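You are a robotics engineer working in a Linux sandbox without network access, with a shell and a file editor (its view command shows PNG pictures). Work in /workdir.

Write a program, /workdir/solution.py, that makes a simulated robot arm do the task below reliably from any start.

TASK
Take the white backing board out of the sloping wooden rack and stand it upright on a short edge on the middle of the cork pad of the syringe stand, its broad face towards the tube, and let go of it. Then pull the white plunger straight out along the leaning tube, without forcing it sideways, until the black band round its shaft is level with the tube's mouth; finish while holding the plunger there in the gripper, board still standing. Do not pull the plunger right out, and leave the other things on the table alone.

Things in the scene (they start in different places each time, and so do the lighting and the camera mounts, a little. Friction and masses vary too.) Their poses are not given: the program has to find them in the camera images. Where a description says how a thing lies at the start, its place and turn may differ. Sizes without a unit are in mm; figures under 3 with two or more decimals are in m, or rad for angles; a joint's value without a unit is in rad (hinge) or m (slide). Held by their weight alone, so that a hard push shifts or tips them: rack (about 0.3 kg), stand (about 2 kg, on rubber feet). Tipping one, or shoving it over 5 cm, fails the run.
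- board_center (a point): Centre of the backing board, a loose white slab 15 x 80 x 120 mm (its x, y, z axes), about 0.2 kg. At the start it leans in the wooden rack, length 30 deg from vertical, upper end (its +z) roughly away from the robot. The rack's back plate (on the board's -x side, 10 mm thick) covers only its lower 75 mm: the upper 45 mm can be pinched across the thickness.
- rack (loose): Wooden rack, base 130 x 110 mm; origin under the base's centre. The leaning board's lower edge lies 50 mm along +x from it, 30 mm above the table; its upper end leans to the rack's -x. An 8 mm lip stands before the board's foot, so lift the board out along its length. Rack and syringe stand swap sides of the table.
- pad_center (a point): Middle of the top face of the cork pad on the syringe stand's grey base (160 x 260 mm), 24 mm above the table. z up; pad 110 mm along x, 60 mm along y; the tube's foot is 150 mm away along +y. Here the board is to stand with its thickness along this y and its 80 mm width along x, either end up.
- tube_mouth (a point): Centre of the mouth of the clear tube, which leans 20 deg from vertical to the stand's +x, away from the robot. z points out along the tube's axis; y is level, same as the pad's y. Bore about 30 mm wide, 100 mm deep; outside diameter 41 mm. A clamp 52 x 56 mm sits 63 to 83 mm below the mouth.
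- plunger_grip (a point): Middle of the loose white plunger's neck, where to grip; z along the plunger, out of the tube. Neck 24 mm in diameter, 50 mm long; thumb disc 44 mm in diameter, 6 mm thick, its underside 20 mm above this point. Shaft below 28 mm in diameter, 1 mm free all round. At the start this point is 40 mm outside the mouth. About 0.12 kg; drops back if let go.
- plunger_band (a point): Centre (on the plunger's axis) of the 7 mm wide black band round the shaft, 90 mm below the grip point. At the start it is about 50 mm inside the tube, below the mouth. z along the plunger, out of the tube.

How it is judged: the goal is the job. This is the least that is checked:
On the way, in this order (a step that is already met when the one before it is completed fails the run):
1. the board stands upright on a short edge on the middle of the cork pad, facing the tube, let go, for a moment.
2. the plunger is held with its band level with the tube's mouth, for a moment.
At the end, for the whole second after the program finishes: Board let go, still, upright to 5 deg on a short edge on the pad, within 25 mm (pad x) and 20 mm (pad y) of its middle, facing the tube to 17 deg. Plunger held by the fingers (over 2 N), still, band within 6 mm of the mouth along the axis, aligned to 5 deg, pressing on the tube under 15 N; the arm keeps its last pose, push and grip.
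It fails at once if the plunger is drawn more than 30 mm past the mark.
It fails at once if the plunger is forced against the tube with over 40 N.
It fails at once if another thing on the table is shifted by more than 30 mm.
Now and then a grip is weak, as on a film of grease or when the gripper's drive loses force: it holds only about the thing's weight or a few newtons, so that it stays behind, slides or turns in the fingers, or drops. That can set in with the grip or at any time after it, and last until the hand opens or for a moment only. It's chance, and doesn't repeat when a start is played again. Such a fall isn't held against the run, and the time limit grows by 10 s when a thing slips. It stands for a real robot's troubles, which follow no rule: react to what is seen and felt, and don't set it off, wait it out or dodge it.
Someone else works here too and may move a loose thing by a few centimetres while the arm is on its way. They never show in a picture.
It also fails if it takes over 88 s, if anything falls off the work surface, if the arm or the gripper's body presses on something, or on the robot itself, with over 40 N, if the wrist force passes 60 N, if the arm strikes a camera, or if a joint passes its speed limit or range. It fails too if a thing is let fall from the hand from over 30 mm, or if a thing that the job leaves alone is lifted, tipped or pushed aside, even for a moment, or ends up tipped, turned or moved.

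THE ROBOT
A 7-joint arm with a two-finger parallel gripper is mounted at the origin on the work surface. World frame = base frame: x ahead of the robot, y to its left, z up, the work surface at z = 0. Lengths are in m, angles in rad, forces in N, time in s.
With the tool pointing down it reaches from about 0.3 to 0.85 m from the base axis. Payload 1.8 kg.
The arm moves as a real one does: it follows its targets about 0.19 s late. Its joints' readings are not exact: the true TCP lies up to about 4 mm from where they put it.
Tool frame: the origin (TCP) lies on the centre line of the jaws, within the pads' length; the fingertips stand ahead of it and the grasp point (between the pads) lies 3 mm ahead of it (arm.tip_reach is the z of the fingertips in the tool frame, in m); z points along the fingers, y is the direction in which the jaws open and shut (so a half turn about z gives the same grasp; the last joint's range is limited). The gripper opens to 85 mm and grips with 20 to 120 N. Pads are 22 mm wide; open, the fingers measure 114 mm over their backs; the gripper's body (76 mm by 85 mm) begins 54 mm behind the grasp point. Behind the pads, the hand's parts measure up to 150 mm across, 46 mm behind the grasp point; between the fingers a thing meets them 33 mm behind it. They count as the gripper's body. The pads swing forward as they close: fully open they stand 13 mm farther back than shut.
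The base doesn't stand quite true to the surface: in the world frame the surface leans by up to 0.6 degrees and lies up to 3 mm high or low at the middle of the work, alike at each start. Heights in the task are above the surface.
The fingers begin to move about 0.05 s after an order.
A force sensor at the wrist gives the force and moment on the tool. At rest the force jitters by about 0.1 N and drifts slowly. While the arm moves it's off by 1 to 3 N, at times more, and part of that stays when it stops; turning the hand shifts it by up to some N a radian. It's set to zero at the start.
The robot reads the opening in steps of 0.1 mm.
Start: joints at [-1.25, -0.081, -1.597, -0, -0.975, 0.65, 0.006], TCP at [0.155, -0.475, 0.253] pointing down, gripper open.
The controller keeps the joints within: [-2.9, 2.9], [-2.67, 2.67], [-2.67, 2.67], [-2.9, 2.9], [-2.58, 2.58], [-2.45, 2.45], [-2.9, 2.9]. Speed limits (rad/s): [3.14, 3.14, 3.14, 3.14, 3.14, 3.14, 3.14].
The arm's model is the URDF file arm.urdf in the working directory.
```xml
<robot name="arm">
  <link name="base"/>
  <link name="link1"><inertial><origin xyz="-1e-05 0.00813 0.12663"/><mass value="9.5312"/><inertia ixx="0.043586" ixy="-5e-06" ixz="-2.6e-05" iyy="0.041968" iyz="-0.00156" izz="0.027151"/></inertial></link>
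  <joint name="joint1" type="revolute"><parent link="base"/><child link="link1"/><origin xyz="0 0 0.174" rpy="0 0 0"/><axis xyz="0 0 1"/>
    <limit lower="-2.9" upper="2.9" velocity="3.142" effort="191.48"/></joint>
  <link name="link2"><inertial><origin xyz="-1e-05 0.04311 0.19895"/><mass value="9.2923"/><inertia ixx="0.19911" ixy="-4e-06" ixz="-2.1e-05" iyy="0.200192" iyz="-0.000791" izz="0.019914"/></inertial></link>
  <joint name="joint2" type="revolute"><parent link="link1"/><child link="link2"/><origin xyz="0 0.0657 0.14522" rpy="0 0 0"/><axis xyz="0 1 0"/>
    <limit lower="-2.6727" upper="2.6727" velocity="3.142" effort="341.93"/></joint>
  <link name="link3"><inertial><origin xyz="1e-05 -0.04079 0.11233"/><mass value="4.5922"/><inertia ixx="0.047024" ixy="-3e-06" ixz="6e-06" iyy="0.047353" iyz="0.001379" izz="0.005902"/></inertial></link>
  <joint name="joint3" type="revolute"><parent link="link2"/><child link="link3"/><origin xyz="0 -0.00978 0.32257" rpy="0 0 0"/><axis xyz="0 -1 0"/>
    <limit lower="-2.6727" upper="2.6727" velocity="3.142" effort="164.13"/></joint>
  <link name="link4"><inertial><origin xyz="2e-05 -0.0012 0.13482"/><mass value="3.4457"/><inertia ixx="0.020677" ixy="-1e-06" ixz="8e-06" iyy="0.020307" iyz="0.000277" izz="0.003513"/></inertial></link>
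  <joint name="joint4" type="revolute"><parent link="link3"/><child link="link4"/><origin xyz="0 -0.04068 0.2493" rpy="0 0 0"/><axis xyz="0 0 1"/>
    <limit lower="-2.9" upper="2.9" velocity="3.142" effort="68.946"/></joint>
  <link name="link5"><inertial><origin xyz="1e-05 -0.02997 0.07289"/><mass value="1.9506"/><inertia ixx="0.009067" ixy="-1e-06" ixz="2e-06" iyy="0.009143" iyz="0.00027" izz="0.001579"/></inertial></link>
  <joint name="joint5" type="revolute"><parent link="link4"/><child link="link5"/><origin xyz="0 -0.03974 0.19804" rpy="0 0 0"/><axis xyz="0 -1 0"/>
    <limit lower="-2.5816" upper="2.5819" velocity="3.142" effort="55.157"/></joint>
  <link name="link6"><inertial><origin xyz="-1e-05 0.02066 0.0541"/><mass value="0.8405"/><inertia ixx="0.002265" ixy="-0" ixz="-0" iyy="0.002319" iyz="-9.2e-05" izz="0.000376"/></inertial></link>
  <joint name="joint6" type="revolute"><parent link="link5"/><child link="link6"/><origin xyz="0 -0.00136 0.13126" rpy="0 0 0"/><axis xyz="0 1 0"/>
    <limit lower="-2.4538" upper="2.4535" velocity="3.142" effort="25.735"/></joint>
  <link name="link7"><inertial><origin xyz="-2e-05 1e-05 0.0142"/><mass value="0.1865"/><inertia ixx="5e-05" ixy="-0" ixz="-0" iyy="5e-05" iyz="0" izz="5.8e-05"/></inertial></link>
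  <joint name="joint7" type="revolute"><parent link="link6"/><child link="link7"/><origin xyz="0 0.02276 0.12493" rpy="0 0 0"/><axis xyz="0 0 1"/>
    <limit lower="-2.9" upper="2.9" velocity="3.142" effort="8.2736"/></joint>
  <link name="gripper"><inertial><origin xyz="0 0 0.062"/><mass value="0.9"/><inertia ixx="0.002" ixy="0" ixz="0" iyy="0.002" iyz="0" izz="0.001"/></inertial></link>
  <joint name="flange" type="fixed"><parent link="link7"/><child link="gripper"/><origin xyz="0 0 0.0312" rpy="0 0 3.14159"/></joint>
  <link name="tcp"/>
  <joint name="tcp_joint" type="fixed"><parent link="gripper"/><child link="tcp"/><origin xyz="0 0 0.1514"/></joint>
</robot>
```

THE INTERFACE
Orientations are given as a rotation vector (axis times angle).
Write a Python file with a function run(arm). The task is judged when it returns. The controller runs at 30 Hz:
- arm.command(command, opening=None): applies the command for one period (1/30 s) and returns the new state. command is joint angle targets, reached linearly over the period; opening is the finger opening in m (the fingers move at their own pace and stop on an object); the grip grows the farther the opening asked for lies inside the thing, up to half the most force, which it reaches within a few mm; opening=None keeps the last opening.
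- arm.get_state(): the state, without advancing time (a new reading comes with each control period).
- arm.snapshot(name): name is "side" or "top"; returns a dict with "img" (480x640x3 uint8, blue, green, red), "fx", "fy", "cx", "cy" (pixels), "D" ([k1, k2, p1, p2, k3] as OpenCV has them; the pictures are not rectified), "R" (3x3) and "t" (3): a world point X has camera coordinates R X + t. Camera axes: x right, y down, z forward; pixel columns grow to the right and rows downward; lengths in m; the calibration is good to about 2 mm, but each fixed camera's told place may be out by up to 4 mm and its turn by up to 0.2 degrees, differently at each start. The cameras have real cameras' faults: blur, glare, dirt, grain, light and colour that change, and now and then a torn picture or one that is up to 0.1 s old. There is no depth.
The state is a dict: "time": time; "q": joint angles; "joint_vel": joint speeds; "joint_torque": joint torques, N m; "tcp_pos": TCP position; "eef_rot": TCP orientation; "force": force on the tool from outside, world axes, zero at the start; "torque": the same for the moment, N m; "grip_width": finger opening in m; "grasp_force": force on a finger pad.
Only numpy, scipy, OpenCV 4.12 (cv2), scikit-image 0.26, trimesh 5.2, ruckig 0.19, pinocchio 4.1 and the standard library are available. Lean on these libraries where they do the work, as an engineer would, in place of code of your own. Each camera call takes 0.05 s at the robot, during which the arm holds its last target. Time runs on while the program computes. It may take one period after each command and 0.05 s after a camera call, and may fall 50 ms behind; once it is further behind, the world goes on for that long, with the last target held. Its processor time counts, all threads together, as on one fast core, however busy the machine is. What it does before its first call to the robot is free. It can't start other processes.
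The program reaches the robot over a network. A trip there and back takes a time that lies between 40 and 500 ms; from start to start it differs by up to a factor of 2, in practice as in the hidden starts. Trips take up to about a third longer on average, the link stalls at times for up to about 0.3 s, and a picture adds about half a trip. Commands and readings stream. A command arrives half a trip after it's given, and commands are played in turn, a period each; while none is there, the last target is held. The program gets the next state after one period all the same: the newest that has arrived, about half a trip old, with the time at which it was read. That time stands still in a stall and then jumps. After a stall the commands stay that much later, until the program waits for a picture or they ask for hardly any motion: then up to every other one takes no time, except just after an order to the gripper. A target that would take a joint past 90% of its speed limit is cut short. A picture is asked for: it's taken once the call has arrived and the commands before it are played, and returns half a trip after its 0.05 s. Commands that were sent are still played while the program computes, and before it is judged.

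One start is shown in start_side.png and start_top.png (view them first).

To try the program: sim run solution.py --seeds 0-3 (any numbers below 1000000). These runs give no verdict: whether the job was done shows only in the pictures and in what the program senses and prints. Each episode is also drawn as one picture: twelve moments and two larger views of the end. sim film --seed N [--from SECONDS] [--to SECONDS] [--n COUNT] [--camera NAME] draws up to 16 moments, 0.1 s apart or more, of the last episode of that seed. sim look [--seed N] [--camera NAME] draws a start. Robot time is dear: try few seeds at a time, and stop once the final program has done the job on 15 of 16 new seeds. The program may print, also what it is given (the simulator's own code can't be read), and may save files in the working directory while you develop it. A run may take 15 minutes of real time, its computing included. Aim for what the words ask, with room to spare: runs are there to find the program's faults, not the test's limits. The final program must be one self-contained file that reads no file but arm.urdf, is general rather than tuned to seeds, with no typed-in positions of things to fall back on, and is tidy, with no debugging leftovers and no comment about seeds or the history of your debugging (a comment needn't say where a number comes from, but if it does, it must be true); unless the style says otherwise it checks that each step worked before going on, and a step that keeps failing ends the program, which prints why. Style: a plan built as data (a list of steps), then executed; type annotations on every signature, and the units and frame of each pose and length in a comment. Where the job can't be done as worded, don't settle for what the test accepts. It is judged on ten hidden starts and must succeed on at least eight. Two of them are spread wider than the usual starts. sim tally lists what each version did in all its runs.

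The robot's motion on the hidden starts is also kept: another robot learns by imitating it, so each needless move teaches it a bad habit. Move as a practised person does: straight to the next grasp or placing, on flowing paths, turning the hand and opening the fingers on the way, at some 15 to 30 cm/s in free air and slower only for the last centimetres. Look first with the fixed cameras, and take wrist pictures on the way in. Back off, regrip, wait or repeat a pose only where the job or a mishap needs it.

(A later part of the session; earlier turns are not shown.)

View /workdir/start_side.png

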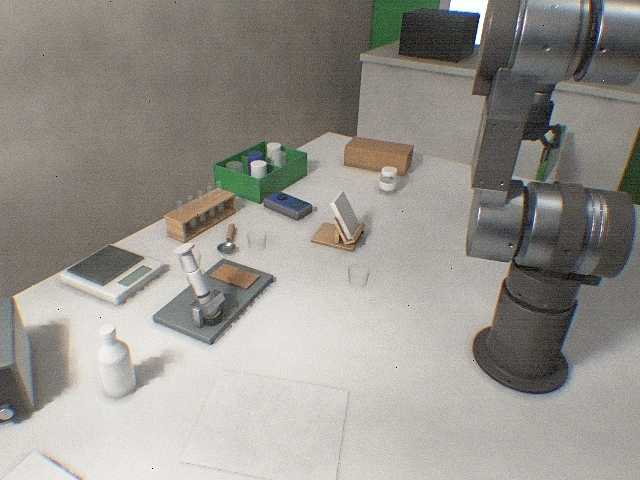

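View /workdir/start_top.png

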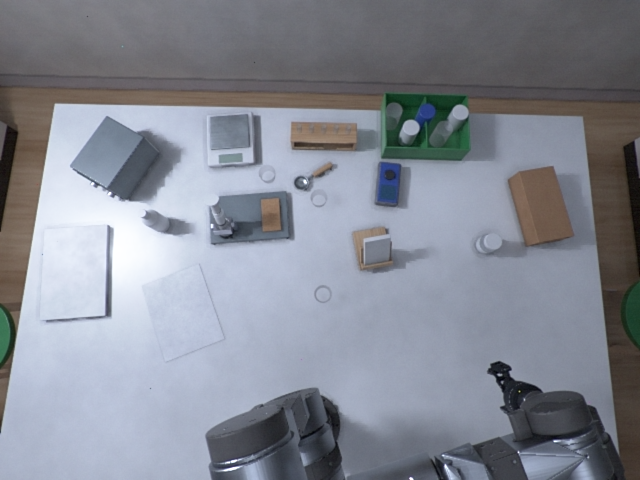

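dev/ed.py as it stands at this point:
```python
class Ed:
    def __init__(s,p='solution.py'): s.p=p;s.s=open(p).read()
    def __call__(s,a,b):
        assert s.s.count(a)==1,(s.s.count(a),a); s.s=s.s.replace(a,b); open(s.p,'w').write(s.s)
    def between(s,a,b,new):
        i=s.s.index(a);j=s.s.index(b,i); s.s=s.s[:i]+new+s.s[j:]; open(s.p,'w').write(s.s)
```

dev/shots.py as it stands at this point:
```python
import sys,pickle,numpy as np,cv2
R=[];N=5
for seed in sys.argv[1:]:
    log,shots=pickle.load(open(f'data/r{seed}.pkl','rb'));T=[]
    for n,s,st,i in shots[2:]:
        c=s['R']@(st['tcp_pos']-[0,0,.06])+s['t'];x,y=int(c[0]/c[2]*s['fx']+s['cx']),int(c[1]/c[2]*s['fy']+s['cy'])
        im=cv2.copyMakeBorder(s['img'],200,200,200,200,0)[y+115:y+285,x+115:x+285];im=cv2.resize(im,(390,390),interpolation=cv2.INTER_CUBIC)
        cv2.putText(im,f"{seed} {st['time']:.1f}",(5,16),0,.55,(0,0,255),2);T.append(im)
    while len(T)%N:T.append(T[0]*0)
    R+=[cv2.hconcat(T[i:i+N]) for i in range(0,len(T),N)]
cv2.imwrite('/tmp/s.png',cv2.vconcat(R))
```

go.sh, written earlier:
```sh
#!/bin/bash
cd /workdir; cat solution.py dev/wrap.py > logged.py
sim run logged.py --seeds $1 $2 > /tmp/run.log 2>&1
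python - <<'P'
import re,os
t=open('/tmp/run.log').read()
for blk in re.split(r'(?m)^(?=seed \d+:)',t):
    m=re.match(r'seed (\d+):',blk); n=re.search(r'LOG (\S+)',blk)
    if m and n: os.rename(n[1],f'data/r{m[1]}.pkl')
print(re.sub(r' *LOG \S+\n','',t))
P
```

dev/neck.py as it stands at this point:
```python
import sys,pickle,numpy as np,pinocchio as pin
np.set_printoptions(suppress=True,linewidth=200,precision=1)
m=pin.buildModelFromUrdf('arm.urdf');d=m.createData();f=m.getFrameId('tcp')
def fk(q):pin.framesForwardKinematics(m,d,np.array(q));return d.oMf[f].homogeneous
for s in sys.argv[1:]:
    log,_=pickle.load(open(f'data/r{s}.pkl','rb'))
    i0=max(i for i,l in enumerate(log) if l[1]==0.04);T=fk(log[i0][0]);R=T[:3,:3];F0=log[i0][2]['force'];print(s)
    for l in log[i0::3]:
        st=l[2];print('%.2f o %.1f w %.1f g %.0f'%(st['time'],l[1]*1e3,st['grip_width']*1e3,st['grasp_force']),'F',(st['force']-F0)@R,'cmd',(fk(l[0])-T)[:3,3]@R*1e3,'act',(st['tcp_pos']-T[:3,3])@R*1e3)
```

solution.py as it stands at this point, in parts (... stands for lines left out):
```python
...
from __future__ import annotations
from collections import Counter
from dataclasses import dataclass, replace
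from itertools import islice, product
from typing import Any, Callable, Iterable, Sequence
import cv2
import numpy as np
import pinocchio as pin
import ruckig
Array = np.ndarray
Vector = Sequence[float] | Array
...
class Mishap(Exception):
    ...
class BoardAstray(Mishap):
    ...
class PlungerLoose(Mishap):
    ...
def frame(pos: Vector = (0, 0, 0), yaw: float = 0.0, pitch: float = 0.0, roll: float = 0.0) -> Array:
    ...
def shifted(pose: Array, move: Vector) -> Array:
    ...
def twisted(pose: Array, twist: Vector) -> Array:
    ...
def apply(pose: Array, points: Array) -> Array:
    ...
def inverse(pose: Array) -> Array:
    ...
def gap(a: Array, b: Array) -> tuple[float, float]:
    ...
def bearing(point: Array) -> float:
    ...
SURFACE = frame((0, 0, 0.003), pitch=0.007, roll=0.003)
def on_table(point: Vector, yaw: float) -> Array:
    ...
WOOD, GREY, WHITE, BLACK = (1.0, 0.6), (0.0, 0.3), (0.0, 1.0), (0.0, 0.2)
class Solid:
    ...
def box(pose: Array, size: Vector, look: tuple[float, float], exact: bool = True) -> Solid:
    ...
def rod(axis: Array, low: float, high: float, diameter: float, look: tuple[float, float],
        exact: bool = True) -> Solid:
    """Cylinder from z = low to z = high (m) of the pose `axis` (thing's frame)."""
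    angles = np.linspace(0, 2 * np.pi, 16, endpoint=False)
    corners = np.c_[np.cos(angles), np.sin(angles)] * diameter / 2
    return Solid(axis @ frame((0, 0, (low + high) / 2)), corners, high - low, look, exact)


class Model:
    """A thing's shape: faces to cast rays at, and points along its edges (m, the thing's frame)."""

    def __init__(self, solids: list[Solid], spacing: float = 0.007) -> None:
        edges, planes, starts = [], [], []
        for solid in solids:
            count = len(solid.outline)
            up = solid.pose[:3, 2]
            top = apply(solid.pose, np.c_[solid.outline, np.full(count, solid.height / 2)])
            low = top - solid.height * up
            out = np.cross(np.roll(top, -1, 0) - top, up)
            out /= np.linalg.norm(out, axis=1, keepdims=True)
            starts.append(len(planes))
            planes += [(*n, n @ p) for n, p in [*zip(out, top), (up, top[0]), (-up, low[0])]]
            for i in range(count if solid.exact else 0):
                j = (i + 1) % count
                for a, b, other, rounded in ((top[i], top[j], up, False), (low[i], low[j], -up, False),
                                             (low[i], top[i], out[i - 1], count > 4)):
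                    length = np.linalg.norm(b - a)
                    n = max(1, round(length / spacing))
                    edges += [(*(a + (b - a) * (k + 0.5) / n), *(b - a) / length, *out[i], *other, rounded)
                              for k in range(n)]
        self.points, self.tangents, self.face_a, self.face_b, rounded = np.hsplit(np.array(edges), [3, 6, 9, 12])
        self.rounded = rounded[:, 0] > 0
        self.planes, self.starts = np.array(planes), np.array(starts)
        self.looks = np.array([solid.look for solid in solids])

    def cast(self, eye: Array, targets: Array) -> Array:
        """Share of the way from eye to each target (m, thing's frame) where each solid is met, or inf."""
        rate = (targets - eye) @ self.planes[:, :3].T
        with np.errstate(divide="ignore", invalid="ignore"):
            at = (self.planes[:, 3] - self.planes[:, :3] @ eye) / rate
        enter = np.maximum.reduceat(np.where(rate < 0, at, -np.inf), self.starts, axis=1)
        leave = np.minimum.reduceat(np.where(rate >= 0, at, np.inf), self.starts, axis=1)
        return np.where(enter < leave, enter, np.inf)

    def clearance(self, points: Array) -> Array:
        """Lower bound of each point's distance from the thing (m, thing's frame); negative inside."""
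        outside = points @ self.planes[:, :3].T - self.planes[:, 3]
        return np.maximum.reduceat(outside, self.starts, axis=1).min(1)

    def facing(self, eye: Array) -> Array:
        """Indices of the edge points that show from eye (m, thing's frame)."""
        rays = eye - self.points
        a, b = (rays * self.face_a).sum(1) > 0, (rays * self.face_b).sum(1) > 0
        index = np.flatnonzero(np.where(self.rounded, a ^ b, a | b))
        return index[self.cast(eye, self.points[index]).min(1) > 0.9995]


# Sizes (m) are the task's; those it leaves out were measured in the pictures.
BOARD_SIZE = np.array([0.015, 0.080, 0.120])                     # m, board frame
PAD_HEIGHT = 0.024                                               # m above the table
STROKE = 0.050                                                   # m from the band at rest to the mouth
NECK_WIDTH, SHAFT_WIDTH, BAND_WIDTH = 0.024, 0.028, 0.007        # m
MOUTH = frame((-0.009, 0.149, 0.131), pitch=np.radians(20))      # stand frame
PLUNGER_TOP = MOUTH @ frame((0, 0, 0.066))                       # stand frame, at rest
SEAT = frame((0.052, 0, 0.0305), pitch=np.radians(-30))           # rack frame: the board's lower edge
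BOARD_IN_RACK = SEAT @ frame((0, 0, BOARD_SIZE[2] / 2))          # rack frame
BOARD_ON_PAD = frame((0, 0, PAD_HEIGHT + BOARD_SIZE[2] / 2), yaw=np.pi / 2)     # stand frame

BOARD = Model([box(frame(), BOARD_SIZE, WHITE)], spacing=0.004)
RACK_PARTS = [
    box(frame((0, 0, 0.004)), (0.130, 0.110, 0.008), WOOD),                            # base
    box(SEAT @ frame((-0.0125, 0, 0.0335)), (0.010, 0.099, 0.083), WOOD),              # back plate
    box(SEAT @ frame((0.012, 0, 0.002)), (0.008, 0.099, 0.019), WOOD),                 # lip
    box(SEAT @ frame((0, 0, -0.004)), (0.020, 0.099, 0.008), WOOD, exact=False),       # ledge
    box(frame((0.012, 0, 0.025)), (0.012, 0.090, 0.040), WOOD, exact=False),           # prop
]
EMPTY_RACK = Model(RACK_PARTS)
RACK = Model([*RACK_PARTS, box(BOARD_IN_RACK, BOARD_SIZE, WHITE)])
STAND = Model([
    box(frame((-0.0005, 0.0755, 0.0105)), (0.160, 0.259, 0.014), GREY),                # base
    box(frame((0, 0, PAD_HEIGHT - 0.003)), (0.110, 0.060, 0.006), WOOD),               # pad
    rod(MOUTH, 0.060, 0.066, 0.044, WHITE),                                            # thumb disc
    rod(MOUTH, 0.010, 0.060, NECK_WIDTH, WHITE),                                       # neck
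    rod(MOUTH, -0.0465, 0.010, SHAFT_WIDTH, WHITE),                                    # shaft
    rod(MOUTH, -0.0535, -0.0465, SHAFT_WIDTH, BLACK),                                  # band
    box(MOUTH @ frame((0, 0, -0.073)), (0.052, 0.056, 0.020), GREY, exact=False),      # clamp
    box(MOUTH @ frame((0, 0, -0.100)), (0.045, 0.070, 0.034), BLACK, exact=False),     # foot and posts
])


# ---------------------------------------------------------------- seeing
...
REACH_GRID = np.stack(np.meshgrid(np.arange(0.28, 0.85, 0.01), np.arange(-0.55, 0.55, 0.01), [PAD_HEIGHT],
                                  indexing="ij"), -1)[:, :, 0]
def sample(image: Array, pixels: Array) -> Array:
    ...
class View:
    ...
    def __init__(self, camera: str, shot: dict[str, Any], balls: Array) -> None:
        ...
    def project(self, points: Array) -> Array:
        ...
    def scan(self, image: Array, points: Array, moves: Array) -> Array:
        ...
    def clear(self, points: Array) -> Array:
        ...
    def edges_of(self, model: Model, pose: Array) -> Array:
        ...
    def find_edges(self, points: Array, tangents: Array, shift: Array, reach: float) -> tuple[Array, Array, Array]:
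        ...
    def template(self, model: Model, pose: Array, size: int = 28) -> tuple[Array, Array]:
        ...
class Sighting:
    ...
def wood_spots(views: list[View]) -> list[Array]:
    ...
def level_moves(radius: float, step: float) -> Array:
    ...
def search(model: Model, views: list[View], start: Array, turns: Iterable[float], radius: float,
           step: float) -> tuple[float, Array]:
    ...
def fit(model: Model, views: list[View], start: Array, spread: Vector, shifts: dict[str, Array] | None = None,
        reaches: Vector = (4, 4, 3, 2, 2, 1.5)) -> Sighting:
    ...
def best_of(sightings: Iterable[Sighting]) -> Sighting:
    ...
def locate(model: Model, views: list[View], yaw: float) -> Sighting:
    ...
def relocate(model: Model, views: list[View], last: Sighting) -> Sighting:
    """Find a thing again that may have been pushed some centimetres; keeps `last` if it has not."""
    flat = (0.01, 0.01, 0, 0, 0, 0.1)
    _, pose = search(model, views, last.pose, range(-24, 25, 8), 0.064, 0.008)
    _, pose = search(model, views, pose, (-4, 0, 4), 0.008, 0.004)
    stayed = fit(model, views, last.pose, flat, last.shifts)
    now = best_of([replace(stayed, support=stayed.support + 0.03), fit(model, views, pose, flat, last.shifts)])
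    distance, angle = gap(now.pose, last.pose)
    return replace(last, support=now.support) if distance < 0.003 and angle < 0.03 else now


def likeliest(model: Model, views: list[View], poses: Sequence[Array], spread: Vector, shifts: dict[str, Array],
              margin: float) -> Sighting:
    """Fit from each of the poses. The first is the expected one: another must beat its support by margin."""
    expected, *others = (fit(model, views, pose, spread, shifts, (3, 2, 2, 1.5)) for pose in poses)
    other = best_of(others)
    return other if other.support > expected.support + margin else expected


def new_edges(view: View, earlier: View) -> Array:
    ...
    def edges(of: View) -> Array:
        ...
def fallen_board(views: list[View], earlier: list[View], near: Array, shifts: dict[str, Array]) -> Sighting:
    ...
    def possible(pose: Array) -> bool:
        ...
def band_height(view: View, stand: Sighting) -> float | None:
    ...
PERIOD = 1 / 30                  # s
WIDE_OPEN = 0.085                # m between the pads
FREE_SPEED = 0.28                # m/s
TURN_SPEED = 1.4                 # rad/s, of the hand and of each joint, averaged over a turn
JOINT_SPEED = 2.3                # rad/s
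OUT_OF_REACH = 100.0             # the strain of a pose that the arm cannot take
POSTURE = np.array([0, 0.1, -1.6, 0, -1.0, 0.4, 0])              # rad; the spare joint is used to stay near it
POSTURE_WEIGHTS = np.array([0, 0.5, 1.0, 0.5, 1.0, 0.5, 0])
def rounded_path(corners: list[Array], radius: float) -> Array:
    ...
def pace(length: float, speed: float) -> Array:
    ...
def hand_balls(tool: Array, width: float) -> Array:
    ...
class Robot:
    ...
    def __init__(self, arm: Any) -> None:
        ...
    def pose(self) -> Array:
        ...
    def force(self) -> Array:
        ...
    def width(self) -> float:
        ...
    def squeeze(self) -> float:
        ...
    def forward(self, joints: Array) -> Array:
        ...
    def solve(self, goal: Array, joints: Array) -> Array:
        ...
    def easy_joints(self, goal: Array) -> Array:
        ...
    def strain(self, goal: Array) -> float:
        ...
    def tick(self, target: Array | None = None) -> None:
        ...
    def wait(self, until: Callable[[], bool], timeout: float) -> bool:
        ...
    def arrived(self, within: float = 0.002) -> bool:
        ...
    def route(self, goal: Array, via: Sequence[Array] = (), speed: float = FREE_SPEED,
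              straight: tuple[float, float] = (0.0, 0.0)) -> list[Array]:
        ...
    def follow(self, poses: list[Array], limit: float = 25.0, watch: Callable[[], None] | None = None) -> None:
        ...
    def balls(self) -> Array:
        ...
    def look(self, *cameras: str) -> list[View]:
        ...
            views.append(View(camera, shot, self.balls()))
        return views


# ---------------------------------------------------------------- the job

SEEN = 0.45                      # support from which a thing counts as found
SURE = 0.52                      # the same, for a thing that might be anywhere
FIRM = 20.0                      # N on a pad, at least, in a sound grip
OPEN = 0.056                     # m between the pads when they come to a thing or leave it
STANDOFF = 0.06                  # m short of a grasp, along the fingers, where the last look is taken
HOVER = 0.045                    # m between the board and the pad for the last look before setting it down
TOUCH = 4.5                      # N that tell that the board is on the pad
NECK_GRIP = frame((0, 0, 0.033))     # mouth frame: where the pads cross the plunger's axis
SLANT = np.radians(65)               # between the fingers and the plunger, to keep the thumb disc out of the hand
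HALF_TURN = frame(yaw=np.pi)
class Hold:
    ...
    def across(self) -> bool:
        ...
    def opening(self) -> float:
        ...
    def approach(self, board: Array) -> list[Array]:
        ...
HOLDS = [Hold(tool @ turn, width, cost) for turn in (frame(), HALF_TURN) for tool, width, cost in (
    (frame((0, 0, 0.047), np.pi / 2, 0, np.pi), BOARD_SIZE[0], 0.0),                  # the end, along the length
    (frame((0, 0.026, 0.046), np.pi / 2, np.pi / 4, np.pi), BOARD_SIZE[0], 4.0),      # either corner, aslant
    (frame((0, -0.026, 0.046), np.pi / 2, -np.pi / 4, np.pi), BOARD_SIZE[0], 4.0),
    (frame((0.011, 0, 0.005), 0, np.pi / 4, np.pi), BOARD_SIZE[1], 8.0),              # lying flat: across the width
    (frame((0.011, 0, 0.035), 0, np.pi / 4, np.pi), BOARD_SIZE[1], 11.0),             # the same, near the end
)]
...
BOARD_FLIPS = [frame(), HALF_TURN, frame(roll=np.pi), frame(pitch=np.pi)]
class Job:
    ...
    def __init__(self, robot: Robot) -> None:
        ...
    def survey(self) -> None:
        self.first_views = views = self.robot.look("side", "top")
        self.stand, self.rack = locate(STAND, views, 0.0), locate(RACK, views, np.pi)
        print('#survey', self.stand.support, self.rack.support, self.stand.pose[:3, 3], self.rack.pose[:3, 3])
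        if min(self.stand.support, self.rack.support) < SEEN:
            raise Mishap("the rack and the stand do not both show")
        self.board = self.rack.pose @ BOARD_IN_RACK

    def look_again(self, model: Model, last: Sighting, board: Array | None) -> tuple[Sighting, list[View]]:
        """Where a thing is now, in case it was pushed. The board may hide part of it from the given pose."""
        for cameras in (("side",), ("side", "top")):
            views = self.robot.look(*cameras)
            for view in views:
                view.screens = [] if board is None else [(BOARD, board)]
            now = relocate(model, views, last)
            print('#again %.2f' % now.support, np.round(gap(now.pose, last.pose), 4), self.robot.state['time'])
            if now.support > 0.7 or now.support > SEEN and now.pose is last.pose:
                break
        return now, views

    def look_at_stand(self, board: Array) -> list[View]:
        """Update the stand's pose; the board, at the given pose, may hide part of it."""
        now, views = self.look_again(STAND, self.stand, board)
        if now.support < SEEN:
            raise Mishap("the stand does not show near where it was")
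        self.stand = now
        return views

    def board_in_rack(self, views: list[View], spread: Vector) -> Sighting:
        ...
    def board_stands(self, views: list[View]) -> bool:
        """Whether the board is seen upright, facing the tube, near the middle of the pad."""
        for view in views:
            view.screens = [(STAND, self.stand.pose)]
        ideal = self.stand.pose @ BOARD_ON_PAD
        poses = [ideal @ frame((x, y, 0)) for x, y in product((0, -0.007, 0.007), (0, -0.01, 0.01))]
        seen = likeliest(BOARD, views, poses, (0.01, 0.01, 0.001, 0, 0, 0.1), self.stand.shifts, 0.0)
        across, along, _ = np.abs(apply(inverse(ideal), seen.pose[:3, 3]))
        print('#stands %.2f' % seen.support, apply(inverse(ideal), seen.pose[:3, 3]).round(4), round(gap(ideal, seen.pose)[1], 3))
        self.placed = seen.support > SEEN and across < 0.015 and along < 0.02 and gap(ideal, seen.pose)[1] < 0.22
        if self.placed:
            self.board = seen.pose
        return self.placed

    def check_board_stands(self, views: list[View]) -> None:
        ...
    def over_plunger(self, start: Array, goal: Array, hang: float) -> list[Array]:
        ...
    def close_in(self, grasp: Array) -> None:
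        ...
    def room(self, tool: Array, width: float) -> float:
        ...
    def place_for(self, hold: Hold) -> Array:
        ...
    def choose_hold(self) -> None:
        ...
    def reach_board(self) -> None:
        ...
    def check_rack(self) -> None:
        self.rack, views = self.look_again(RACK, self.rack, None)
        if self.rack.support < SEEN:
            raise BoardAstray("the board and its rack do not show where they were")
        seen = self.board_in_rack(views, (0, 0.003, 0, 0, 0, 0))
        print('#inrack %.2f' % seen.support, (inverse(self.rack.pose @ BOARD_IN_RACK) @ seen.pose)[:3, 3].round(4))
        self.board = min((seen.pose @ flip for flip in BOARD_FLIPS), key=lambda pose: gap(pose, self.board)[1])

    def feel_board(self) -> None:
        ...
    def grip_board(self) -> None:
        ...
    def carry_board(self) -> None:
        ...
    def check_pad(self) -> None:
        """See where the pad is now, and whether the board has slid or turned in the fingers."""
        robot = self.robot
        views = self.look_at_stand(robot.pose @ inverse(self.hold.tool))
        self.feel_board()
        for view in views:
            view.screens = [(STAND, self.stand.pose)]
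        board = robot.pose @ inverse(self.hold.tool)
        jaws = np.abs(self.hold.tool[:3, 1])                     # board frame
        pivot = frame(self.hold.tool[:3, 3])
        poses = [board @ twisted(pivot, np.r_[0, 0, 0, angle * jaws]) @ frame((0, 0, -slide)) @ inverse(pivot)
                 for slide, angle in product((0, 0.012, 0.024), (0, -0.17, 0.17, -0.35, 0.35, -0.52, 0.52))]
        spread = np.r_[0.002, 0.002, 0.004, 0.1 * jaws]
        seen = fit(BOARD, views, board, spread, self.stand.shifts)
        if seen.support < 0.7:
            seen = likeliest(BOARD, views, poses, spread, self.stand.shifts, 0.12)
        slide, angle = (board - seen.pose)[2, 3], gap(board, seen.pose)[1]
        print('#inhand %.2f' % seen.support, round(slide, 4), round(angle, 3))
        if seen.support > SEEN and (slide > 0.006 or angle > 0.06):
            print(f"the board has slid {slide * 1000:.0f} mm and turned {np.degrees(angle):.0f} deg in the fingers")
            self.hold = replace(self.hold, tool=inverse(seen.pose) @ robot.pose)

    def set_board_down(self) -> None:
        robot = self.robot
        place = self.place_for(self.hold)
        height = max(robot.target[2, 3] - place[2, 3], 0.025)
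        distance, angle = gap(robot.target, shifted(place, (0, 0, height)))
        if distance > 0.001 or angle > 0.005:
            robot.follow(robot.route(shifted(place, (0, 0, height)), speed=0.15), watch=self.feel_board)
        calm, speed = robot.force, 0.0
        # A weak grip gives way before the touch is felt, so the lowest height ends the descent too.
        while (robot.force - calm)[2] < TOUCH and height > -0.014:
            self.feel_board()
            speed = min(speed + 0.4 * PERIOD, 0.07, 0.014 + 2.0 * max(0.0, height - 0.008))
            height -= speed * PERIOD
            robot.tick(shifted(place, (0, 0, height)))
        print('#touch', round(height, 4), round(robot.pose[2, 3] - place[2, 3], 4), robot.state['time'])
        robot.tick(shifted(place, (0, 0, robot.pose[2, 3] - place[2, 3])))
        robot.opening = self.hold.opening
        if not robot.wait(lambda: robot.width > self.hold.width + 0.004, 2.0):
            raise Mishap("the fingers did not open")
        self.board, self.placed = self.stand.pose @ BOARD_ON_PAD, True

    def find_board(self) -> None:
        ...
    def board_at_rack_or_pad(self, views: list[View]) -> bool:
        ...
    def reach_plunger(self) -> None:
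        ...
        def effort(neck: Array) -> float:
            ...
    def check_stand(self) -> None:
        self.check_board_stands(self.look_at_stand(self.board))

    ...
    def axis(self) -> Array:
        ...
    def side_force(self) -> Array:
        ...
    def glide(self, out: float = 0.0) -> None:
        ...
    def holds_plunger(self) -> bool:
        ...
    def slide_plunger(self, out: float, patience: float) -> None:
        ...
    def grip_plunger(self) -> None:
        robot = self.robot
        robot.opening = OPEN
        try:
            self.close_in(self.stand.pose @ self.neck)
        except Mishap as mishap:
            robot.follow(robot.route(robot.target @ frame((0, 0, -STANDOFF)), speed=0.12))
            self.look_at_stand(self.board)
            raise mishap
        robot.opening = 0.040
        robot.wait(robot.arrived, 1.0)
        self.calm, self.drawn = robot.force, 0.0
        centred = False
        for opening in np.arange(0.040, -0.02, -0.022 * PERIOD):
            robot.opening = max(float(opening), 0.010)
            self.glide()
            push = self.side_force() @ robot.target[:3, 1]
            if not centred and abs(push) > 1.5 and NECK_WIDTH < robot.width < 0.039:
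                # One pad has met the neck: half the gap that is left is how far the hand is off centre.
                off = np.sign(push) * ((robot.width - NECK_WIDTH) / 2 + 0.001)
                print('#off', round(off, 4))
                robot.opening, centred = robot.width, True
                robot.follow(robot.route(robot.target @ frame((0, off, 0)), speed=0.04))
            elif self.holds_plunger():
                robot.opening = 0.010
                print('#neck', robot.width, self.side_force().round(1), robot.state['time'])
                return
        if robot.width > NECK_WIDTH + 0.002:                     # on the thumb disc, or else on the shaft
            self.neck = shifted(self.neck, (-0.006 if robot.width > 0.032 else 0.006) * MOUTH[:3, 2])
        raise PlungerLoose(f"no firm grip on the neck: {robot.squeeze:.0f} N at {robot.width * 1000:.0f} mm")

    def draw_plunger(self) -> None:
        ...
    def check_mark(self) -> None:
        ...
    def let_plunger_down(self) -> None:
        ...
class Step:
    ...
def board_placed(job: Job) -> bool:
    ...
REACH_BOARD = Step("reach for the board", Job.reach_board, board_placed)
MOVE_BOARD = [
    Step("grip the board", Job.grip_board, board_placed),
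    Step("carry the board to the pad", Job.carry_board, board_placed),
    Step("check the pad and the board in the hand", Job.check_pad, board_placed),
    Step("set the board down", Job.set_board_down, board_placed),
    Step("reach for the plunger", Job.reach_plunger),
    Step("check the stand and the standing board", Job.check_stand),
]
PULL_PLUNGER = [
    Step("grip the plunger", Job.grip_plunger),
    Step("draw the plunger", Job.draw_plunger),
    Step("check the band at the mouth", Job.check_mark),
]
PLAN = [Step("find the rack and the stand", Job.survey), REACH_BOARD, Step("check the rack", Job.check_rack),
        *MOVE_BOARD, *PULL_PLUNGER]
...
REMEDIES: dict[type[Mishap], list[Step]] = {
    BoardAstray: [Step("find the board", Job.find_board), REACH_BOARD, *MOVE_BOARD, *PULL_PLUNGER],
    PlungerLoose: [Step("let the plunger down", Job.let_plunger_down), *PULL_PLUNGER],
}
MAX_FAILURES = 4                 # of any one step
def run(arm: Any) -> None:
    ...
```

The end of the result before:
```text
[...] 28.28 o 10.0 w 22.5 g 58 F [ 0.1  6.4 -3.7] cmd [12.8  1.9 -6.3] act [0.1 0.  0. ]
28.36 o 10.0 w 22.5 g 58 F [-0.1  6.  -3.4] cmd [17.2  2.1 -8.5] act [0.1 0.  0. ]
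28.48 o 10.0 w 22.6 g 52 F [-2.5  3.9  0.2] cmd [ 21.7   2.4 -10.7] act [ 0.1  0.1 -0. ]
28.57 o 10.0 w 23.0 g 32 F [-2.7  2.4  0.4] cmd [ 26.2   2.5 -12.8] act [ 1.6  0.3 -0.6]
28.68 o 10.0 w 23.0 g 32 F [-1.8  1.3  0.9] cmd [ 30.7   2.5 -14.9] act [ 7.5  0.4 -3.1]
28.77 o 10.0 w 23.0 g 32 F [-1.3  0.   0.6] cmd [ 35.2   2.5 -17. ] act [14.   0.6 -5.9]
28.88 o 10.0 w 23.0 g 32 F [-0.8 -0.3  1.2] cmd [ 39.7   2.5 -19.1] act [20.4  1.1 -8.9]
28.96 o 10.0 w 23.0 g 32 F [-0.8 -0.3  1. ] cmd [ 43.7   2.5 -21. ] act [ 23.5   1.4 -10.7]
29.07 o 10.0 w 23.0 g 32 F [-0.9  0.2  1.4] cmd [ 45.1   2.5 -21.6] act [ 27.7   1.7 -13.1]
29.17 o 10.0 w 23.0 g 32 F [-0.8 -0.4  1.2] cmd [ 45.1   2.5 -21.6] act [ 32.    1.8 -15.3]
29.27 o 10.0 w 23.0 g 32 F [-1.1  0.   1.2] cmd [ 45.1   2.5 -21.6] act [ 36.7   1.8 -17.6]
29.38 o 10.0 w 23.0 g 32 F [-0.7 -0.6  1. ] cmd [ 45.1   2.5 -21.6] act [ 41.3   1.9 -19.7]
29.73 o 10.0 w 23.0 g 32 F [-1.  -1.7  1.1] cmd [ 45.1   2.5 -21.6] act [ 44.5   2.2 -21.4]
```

```bash
cd /workdir; python - <<'E'
import sys; sys.path.insert(0,'dev')
from ed import Ed
e=Ed()
e.between("        centred = False\n","                robot.opening = 0.010\n",'''        for opening in np.arange(0.040, -0.025, -0.028 * PERIOD):
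            robot.opening = max(float(opening), 0.010)
            self.glide()
            if self.holds_plunger():
''')
E
dev/go.sh 19 "('carry_board',52,12,0.025)";  dev/go.sh 17 "('carry_board',55,12,0.025)"; dev/go.sh 14 "('carry_board',20,2,0.0165)"; python dev/shots.py 19 17 14
```

View /tmp/s.png

```text
seed 19: ran (28.84 s, 2.62 s of it while the program computed)
  peaks : {'wrist_N': 10.94, 'joint_speed': 0.69}
    #survey 0.8047160506248474 0.6952798366546631 [ 0.46785265 -0.37905699 -0.00136218] [5.21815726e-01 2.35323330e-01 2.74448134e-04]
    #hold 0 1.1 12
    #again 0.82 [0. 0.] 4.65
    #inrack 0.71 [ 0.      0.0003 -0.    ]
    could not carry the board to the pad: the board is not between the fingers
    #rack? 0.13 0.7724585223197937 0.8888852286338806
    #stands 0.24 [ 0.0198  0.0144 -0.0002] 0.044
    #rack? 0.23 0.7711218881607056 0.8498809623718262
    #stands 0.26 [-0.0089  0.0149  0.    ] 0.014
    #fallen 0.80 [[-0.721, -0.01, 0.693, 0.58], [0.692, 0.008, 0.721, 0.018], [-0.013, 1.0, 0.001, 0.041]] [ 0.504 -0.01   0.276]
    #hold 2 5.7 8
    #again 0.90 [0. 0.] 19.7167
    #inhand 0.78 -0.0063 0.018
    #touch -0.0082 -0.0027 21.9167
    #again 0.90 [0. 0.] 23.6667
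    #stands 0.72 [-0.0025 -0.0026  0.    ] 0.035
    #neck 0.023046 [-0.9 -0.6  0.3] 25.7
    #stands 0.69 [-0.0015 -0.003  -0.0001] 0.011
    #band -0.0009999999999999454 [ 0.3 -0.1 -0.1] 27.4583
    done: the board stands on the pad and the plunger is held at its mark
seed 19 drawn, picture: /workdir/pics/film_39_19.png
1 run

seed 17: ran (32.51 s, 2.5 s of it while the program computed)
  peaks : {'wrist_N': 16.1, 'joint_speed': 0.64}
    #survey 0.8704617023468018 0.7971093654632568 [0.42458998 0.0864089  0.00072344] [ 0.58400766 -0.35402076 -0.00185289]
    #hold 5 4.2 8
    #again 0.88 [0. 0.] 3.3583
    #inrack 0.77 [-0.     -0.0008  0.    ]
    could not carry the board to the pad: the board is not between the fingers
    #rack? 0.41 0.7849425959587097 0.9361927199363709
    #stands 0.37 [-0.0006 -0.0003 -0.    ] 0.083
    #rack? 0.22 0.7751997399330139 0.8204854416847229
    #stands 0.41 [0.0046 0.0163 0.0003] 0.065
    #fallen 0.87 [[0.044, 0.795, -0.605, 0.419], [-0.219, 0.598, 0.771, 0.014], [0.975, 0.098, 0.201, 0.023]] [ 0.491 -0.097  0.194]
    #hold 8 9.5 8
    #again 0.91 [0. 0.] 23.525
    #inhand 0.86 -0.0015 0.017
    #touch -0.0031 0.0024 25.3417
    #again 0.92 [0. 0.] 27.1583
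    #stands 0.84 [-0.0031  0.001   0.    ] 0.026
    #neck 0.023046 [ 0.6 -0.1 -0.2] 29.2333
    #stands 0.89 [-0.0028  0.001  -0.0001] 0.034
    #band -0.0014999999999999458 [ 0.7 -0.8 -0.2] 31.075
    done: the board stands on the pad and the plunger is held at its mark
seed 17 drawn, picture: /workdir/pics/film_40_17.png
1 run

seed 14: ran (18.31 s, 0.5 s of it while the program computed)
  peaks : {'wrist_N': 11.29, 'joint_speed': 0.61}
    #survey 0.819604218006134 0.7410493493080139 [ 0.5533338  -0.25773105 -0.00186092] [ 5.81962890e-01  2.01612894e-01 -3.36026279e-04]
    #hold 0 2.0 12
    #again 0.88 [0. 0.] 4.5167
    #inrack 0.89 [-0.      0.0001 -0.    ]
    #again 0.88 [0. 0.] 9.3333
    #inhand 0.76 -0.0019 0.014
    #touch -0.0017 0.0033 11.0583
    #again 0.86 [0. 0.] 13.1083
    #stands 0.78 [-0.0023 -0.0035  0.    ] 0.008
    #neck 0.023184 [-0.4 -2.   0.2] 15.125
    #stands 0.78 [-0.0024 -0.0035  0.0001] 0.007
    #band -0.0014999999999999458 [ 0.8 -2.1 -0.2] 16.925
    done: the board stands on the pad and the plunger is held at its mark
seed 14 drawn, picture: /workdir/pics/film_41_14.png
1 run
```

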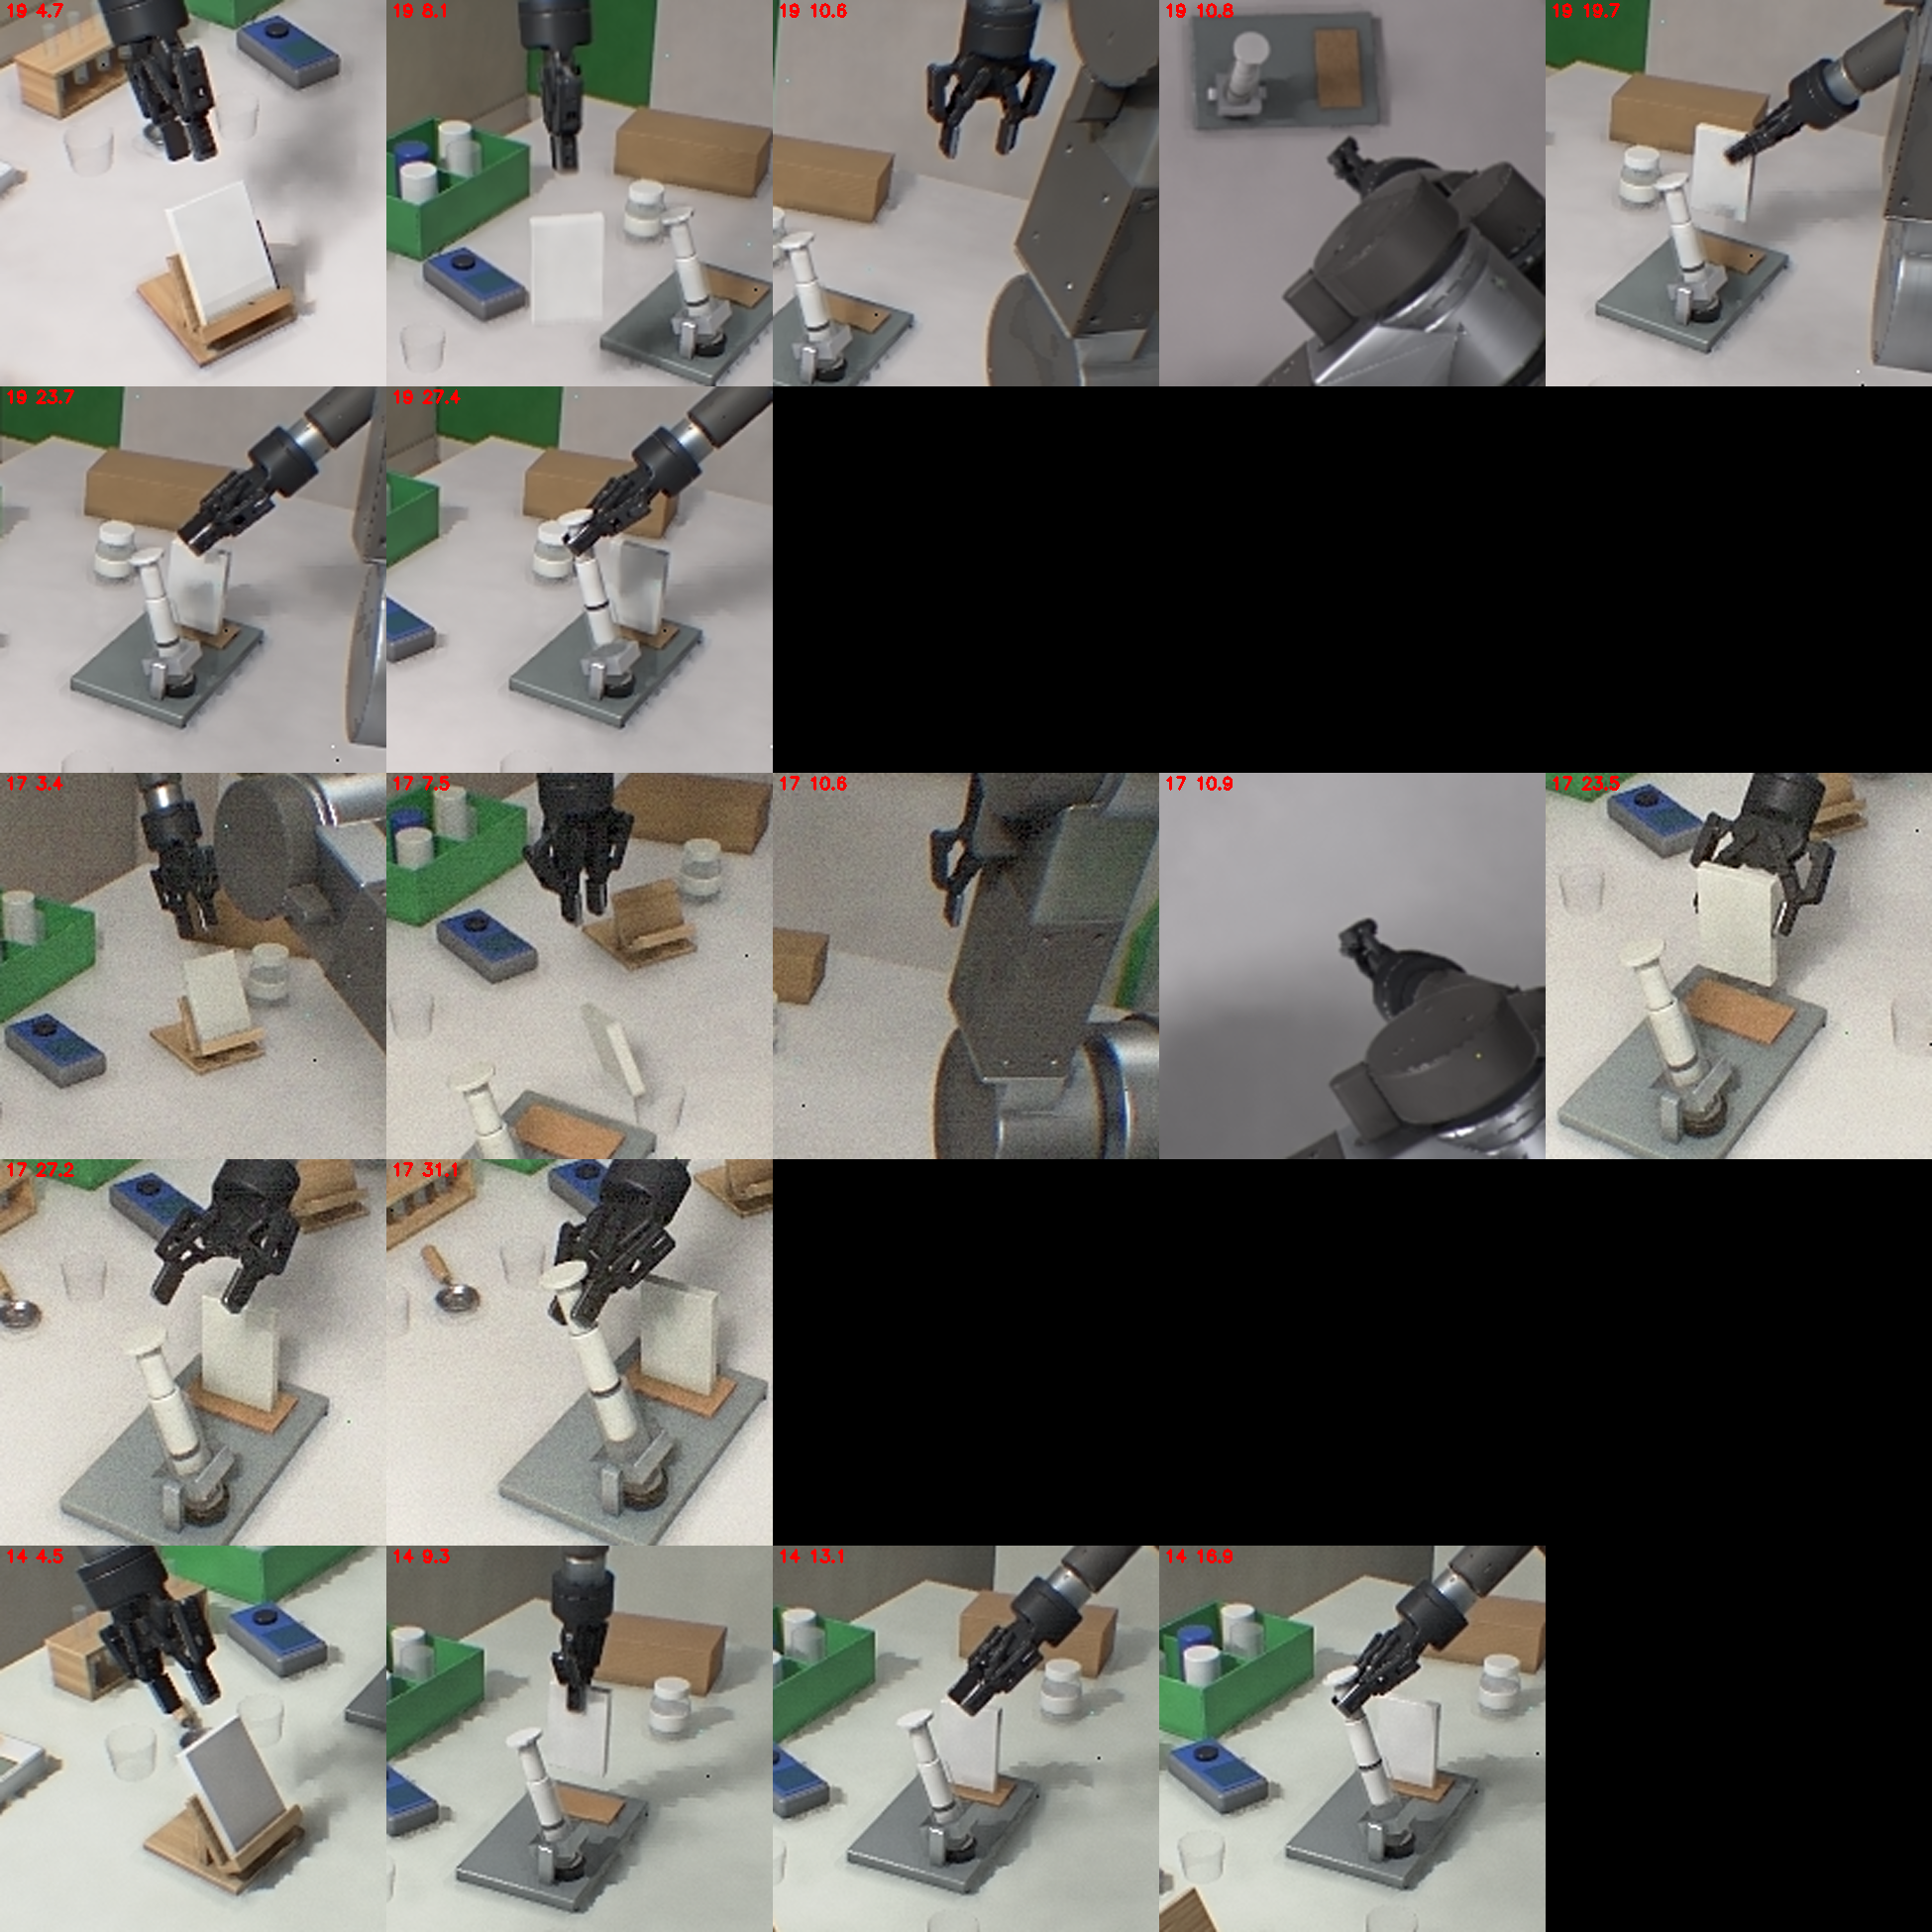

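```bash
cd /workdir; python - <<'E'
import sys; sys.path.insert(0,'dev')
from ed import Ed
e=Ed()
e("self.placed = seen.support > SEEN and","self.placed = seen.support > SURE and")
e("the same, for a thing that might be anywhere","the same for the board, whose plain shape is more easily mistaken")
e=Ed('dev/wrap.py')
e("        act(job)\n","""        act(job)
        if FAULT and FAULT[0] == 'moved' and act.__name__ == 'survey':
            job.rack.pose = shifted(job.rack.pose, (FAULT[4], -FAULT[5], 0)) @ frame(yaw=0.15); job.board = job.rack.pose @ BOARD_IN_RACK
            job.stand.pose = shifted(job.stand.pose, (-FAULT[4], FAULT[5], 0)) @ frame(yaw=-0.1)
""")
E
cat > dev/moved.py <<'E'
import sys,pickle; sys.path.insert(0,'.')
from solution import *
np.set_printoptions(suppress=True,linewidth=200,precision=1)
class A:
    def get_state(s): return dict(q=np.zeros(7))
r=Robot(A());rng=np.random.default_rng(1)
def view(sh): r.state=sh[2]; return View(sh[0],sh[1],r.balls())
for s in sys.argv[1:]:
    log,shots=pickle.load(open(f'data/r{s}.pkl','rb'))
    first=[view(x) for x in shots[:2]];st=locate(STAND,first,0);rk=locate(RACK,first,np.pi);o=[]
    for m,t,k in ((RACK,rk,2),(STAND,st,3),(STAND,st,4)):
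        v=view(shots[k]);E=[]
        if k==3:v.screens=[(BOARD,r.pose@inverse(HOLDS[0].tool))]
        if k==4:v.screens=[(BOARD,st.pose@BOARD_ON_PAD)]
        for i in range(12):
            a=rng.uniform(0,6.3);d=rng.uniform(.008,.06)
            n=relocate(m,[v],replace(t,pose=shifted(t.pose,(d*np.cos(a),d*np.sin(a),0))@frame(yaw=rng.uniform(-.3,.3))))
            E.append([*np.array(gap(n.pose,t.pose))*[1000,57],n.support*100])
        E=np.array(E);o.append((E[E[:,0].argmax()],int((E[:,0]>4).sum())))
    print(s,*o)
E
OMP_NUM_THREADS=1 python dev/moved.py 1 3 4 5 6 7 8 9 13 14
dev/go.sh 15 "('moved',0,0,0,0.03,0.025)"; dev/go.sh 18 "('carry_board',20,3,0.018)"
```

```text
1 (array([ 0.5,  0.3, 85.6]), 0) (array([ 0.2,  0.1, 82.8]), 0) (array([11.1,  3.8, 71.2]), 7)
3 (array([ 2.5,  1.8, 80.2]), 0) (array([ 1.4,  3.5, 51.5]), 0) (array([34.6, 11. , 36.9]), 6)
4 (array([ 0.3,  0.5, 88.1]), 0) (array([ 0.8,  1.5, 51.5]), 0) (array([ 0.3,  0.1, 81.2]), 0)
5 (array([ 1.6,  5. , 49.6]), 0) (array([ 0.5,  0.2, 85.3]), 0) (array([ 0.8,  3.2, 56.9]), 0)
6 (array([ 1.1,  1. , 66.1]), 0) (array([ 0.3,  0. , 88.1]), 0) (array([13.5,  4.7, 61.7]), 1)
7 (array([ 0.1,  0.3, 71.1]), 0) (array([ 0.3,  0. , 91.6]), 0) (array([18. ,  6.5, 63.1]), 1)
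8 (array([ 0.2,  0.1, 86.7]), 0) (array([ 0.1,  0. , 87.8]), 0) (array([ 1.6,  3. , 53.7]), 0)
9 (array([ 0.3,  0.3, 78.3]), 0) (array([15. ,  0. , 57.6]), 12) (array([30.5,  9.5, 52.1]), 12)
13 (array([ 0.2,  0.3, 78.4]), 0) (array([ 0.4,  1.9, 68.2]), 0) (array([ 6.7, 11.5, 45.8]), 2)
14 (array([ 0.1,  0.1, 85.7]), 0) (array([ 0.7,  0.4, 86.2]), 0) (array([23.2,  6.5, 56.1]), 1)
seed 15: ran (19.0 s, 0.47 s of it while the program computed)
  peaks : {'wrist_N': 24.25, 'joint_speed': 0.58}
    #survey 0.7934404015541077 0.8095305562019348 [ 0.60342451  0.2084516  -0.00102766] [ 0.52948826 -0.12339698 -0.00130157]
    #hold 5 1.8 12
    #again 0.85 [0.0389 0.1539] 3.7583
    #inrack 0.91 [ 0.      0.0001 -0.    ]
    #again 0.74 [0.0391 0.0993] 8.475
    #inhand 0.91 -0.0021 0.01
    #touch -0.0063 0.002 11.225
    #again 0.82 [0. 0.] 13.525
    #stands 0.91 [-0.0002 -0.0051 -0.0001] 0.017
    #neck 0.023046 [-1.5 -5.2  0.3] 15.6667
    #stands 0.89 [ 0.0007 -0.0038 -0.0002] 0.019
    #band -0.0004999999999999449 [-0.2  1.   0.1] 17.5417
    done: the board stands on the pad and the plunger is held at its mark
seed 15 drawn, picture: /workdir/pics/film_42_15.png
1 run

seed 18: ran (22.38 s, 0.66 s of it while the program computed)
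  peaks : {'wrist_N': 13.74, 'joint_speed': 0.63}
    #survey 0.8417357206344604 0.7225557565689087 [ 0.65017421 -0.1797583  -0.00255859] [ 5.62637800e-01  1.91016249e-01 -5.52773535e-04]
    #hold 5 1.2 8
    #again 0.67 [0. 0.] 4.6
    #inrack 0.59 [ 0.    -0.001  0.   ]
    could not carry the board to the pad: the board is not between the fingers
    #rack? 0.60 0.6600764083862305 0.9356222438812256
    #hold 0 1.2 8
    #again 0.94 [0. 0.] 12.9917
    #inhand 0.73 0.0027 0.002
    #touch -0.0063 -0.0005 15.0417
    #again 0.93 [0. 0.] 17.05
    #stands 0.85 [-0.0001 -0.0001  0.0001] 0.006
    #neck 0.023046 [-2.6 -8.3  1.1] 19.1583
    #stands 0.88 [ 0.0011 -0.0009  0.0001] 0.005
    #band -0.0009999999999999454 [ 0.6  1.1 -0.2] 20.9833
    done: the board stands on the pad and the plunger is held at its mark
seed 18 drawn, picture: /workdir/pics/film_43_18.png
1 run
```

```bash
cd /workdir; python - <<'E'
import sys; sys.path.insert(0,'dev')
from ed import Ed
e=Ed()
e.between("    flat = (0.01, 0.01, 0, 0, 0, 0.1)\n","def likeliest",'''    flat = (0.01, 0.01, 0, 0, 0, 0.1)
    now = fit(model, views, last.pose, flat, last.shifts)
    if now.support < 0.75:
        _, pose = search(model, views, last.pose, range(-24, 25, 8), 0.064, 0.008)
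        _, pose = search(model, views, pose, range(-12, 13, 4), 0.024, 0.004)
        starts = [pose @ frame(move, turn) for move in level_moves(0.008, 0.008) for turn in (-0.07, 0, 0.07)]
        other = best_of(fit(model, views, start, flat, last.shifts, (4, 3, 2, 1.5)) for start in starts)
        other = fit(model, views, other.pose, flat, last.shifts)
        now = other if other.support > now.support + 0.03 else now
    distance, angle = gap(now.pose, last.pose)
    return replace(last, support=now.support) if distance < 0.003 and angle < 0.03 else now


''')
e('''STAND = Model([
''','''STAND_PARTS = [
''')
e('''# foot and posts
])
''','''# foot and posts
]
STAND = Model(STAND_PARTS)
STAND_WITH_BOARD = Model([*STAND_PARTS, box(BOARD_ON_PAD, BOARD_SIZE + 0.004, WHITE, exact=False)])
''')
e.between("    def look_at_stand","        if now.support < SEEN:",'''    def look_at_stand(self) -> list[View]:
        """Update the stand's pose. The board either stands on it or hangs before it in the hand."""
        if self.placed:
            now, views = self.look_again(STAND_WITH_BOARD, self.stand)
        else:
            now, views = self.look_again(STAND, self.stand, self.robot.target @ inverse(self.hold.tool))
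''')
e("board: Array | None) -> tuple","board: Array | None = None) -> tuple")
e("self.look_again(RACK, self.rack, None)","self.look_again(RACK, self.rack)")
e("self.look_at_stand(robot.pose @ inverse(self.hold.tool))","self.look_at_stand()")
e.s=e.s.replace("self.look_at_stand(self.board)","self.look_at_stand()")
e("0.014 + 2.0 * max","0.012 + 2.0 * max")
e=Ed('dev/moved.py')
e("(STAND,st,4)","(STAND_WITH_BOARD,st,4)");e("        if k==4:v.screens=[(BOARD,st.pose@BOARD_ON_PAD)]\n","")
e("    print(s,*o)","    print(s,*o,round((time.process_time()-t0)/36,2))");e("o=[]","o=[];t0=time.process_time()");e("import sys,","import time,sys,")
E
OMP_NUM_THREADS=1 python dev/moved.py 1 3 4 5 6 7 8 9 13 14 15
```

```text
1 (array([ 2.4,  3. , 75.6]), 0) (array([ 0.2,  0.1, 82.9]), 0) (array([ 0.3,  0. , 82.7]), 0) 0.13
3 (array([ 2. ,  1.3, 81.3]), 0) (array([ 0.4,  0.1, 88.8]), 0) (array([ 0.2,  0.1, 91.1]), 0) 0.14
4 (array([ 0.4,  0.4, 88. ]), 0) (array([ 0.2,  0.1, 80.3]), 0) (array([ 0.3,  0.1, 82. ]), 0) 0.15
5 (array([ 0.1,  0.1, 79.5]), 0) (array([ 0.5,  0.1, 85.5]), 0) (array([ 0.2,  0. , 82.6]), 0) 0.15
6 (array([ 1.1,  1. , 66.4]), 0) (array([ 0.3,  0. , 87.7]), 0) (array([ 0.5,  0.1, 88.5]), 0) 0.15
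7 (array([ 0.1,  0.3, 71.6]), 0) (array([ 0.3,  0. , 91.3]), 0) (array([ 0.5,  0. , 90.5]), 0) 0.15
8 (array([ 0.2,  0.2, 86.8]), 0) (array([ 0.1,  0. , 87.9]), 0) (array([ 0.2,  0.1, 88.5]), 0) 0.15
9 (array([ 0.1,  0.2, 80.2]), 0) (array([ 0.3,  0. , 93.5]), 0) (array([ 0.4,  0.1, 92.1]), 0) 0.15
13 (array([ 0.1,  0.2, 77.9]), 0) (array([ 0.3,  0.1, 93. ]), 0) (array([ 1.4,  0.3, 81.4]), 0) 0.14
14 (array([ 0.1,  0. , 85.1]), 0) (array([ 1.1,  0.4, 82. ]), 0) (array([ 0.4,  0.2, 83. ]), 0) 0.15
15 (array([ 0.3,  0. , 84.6]), 0) (array([ 0.2,  0.1, 78.5]), 0) (array([ 0.2,  0. , 79.5]), 0) 0.15
```

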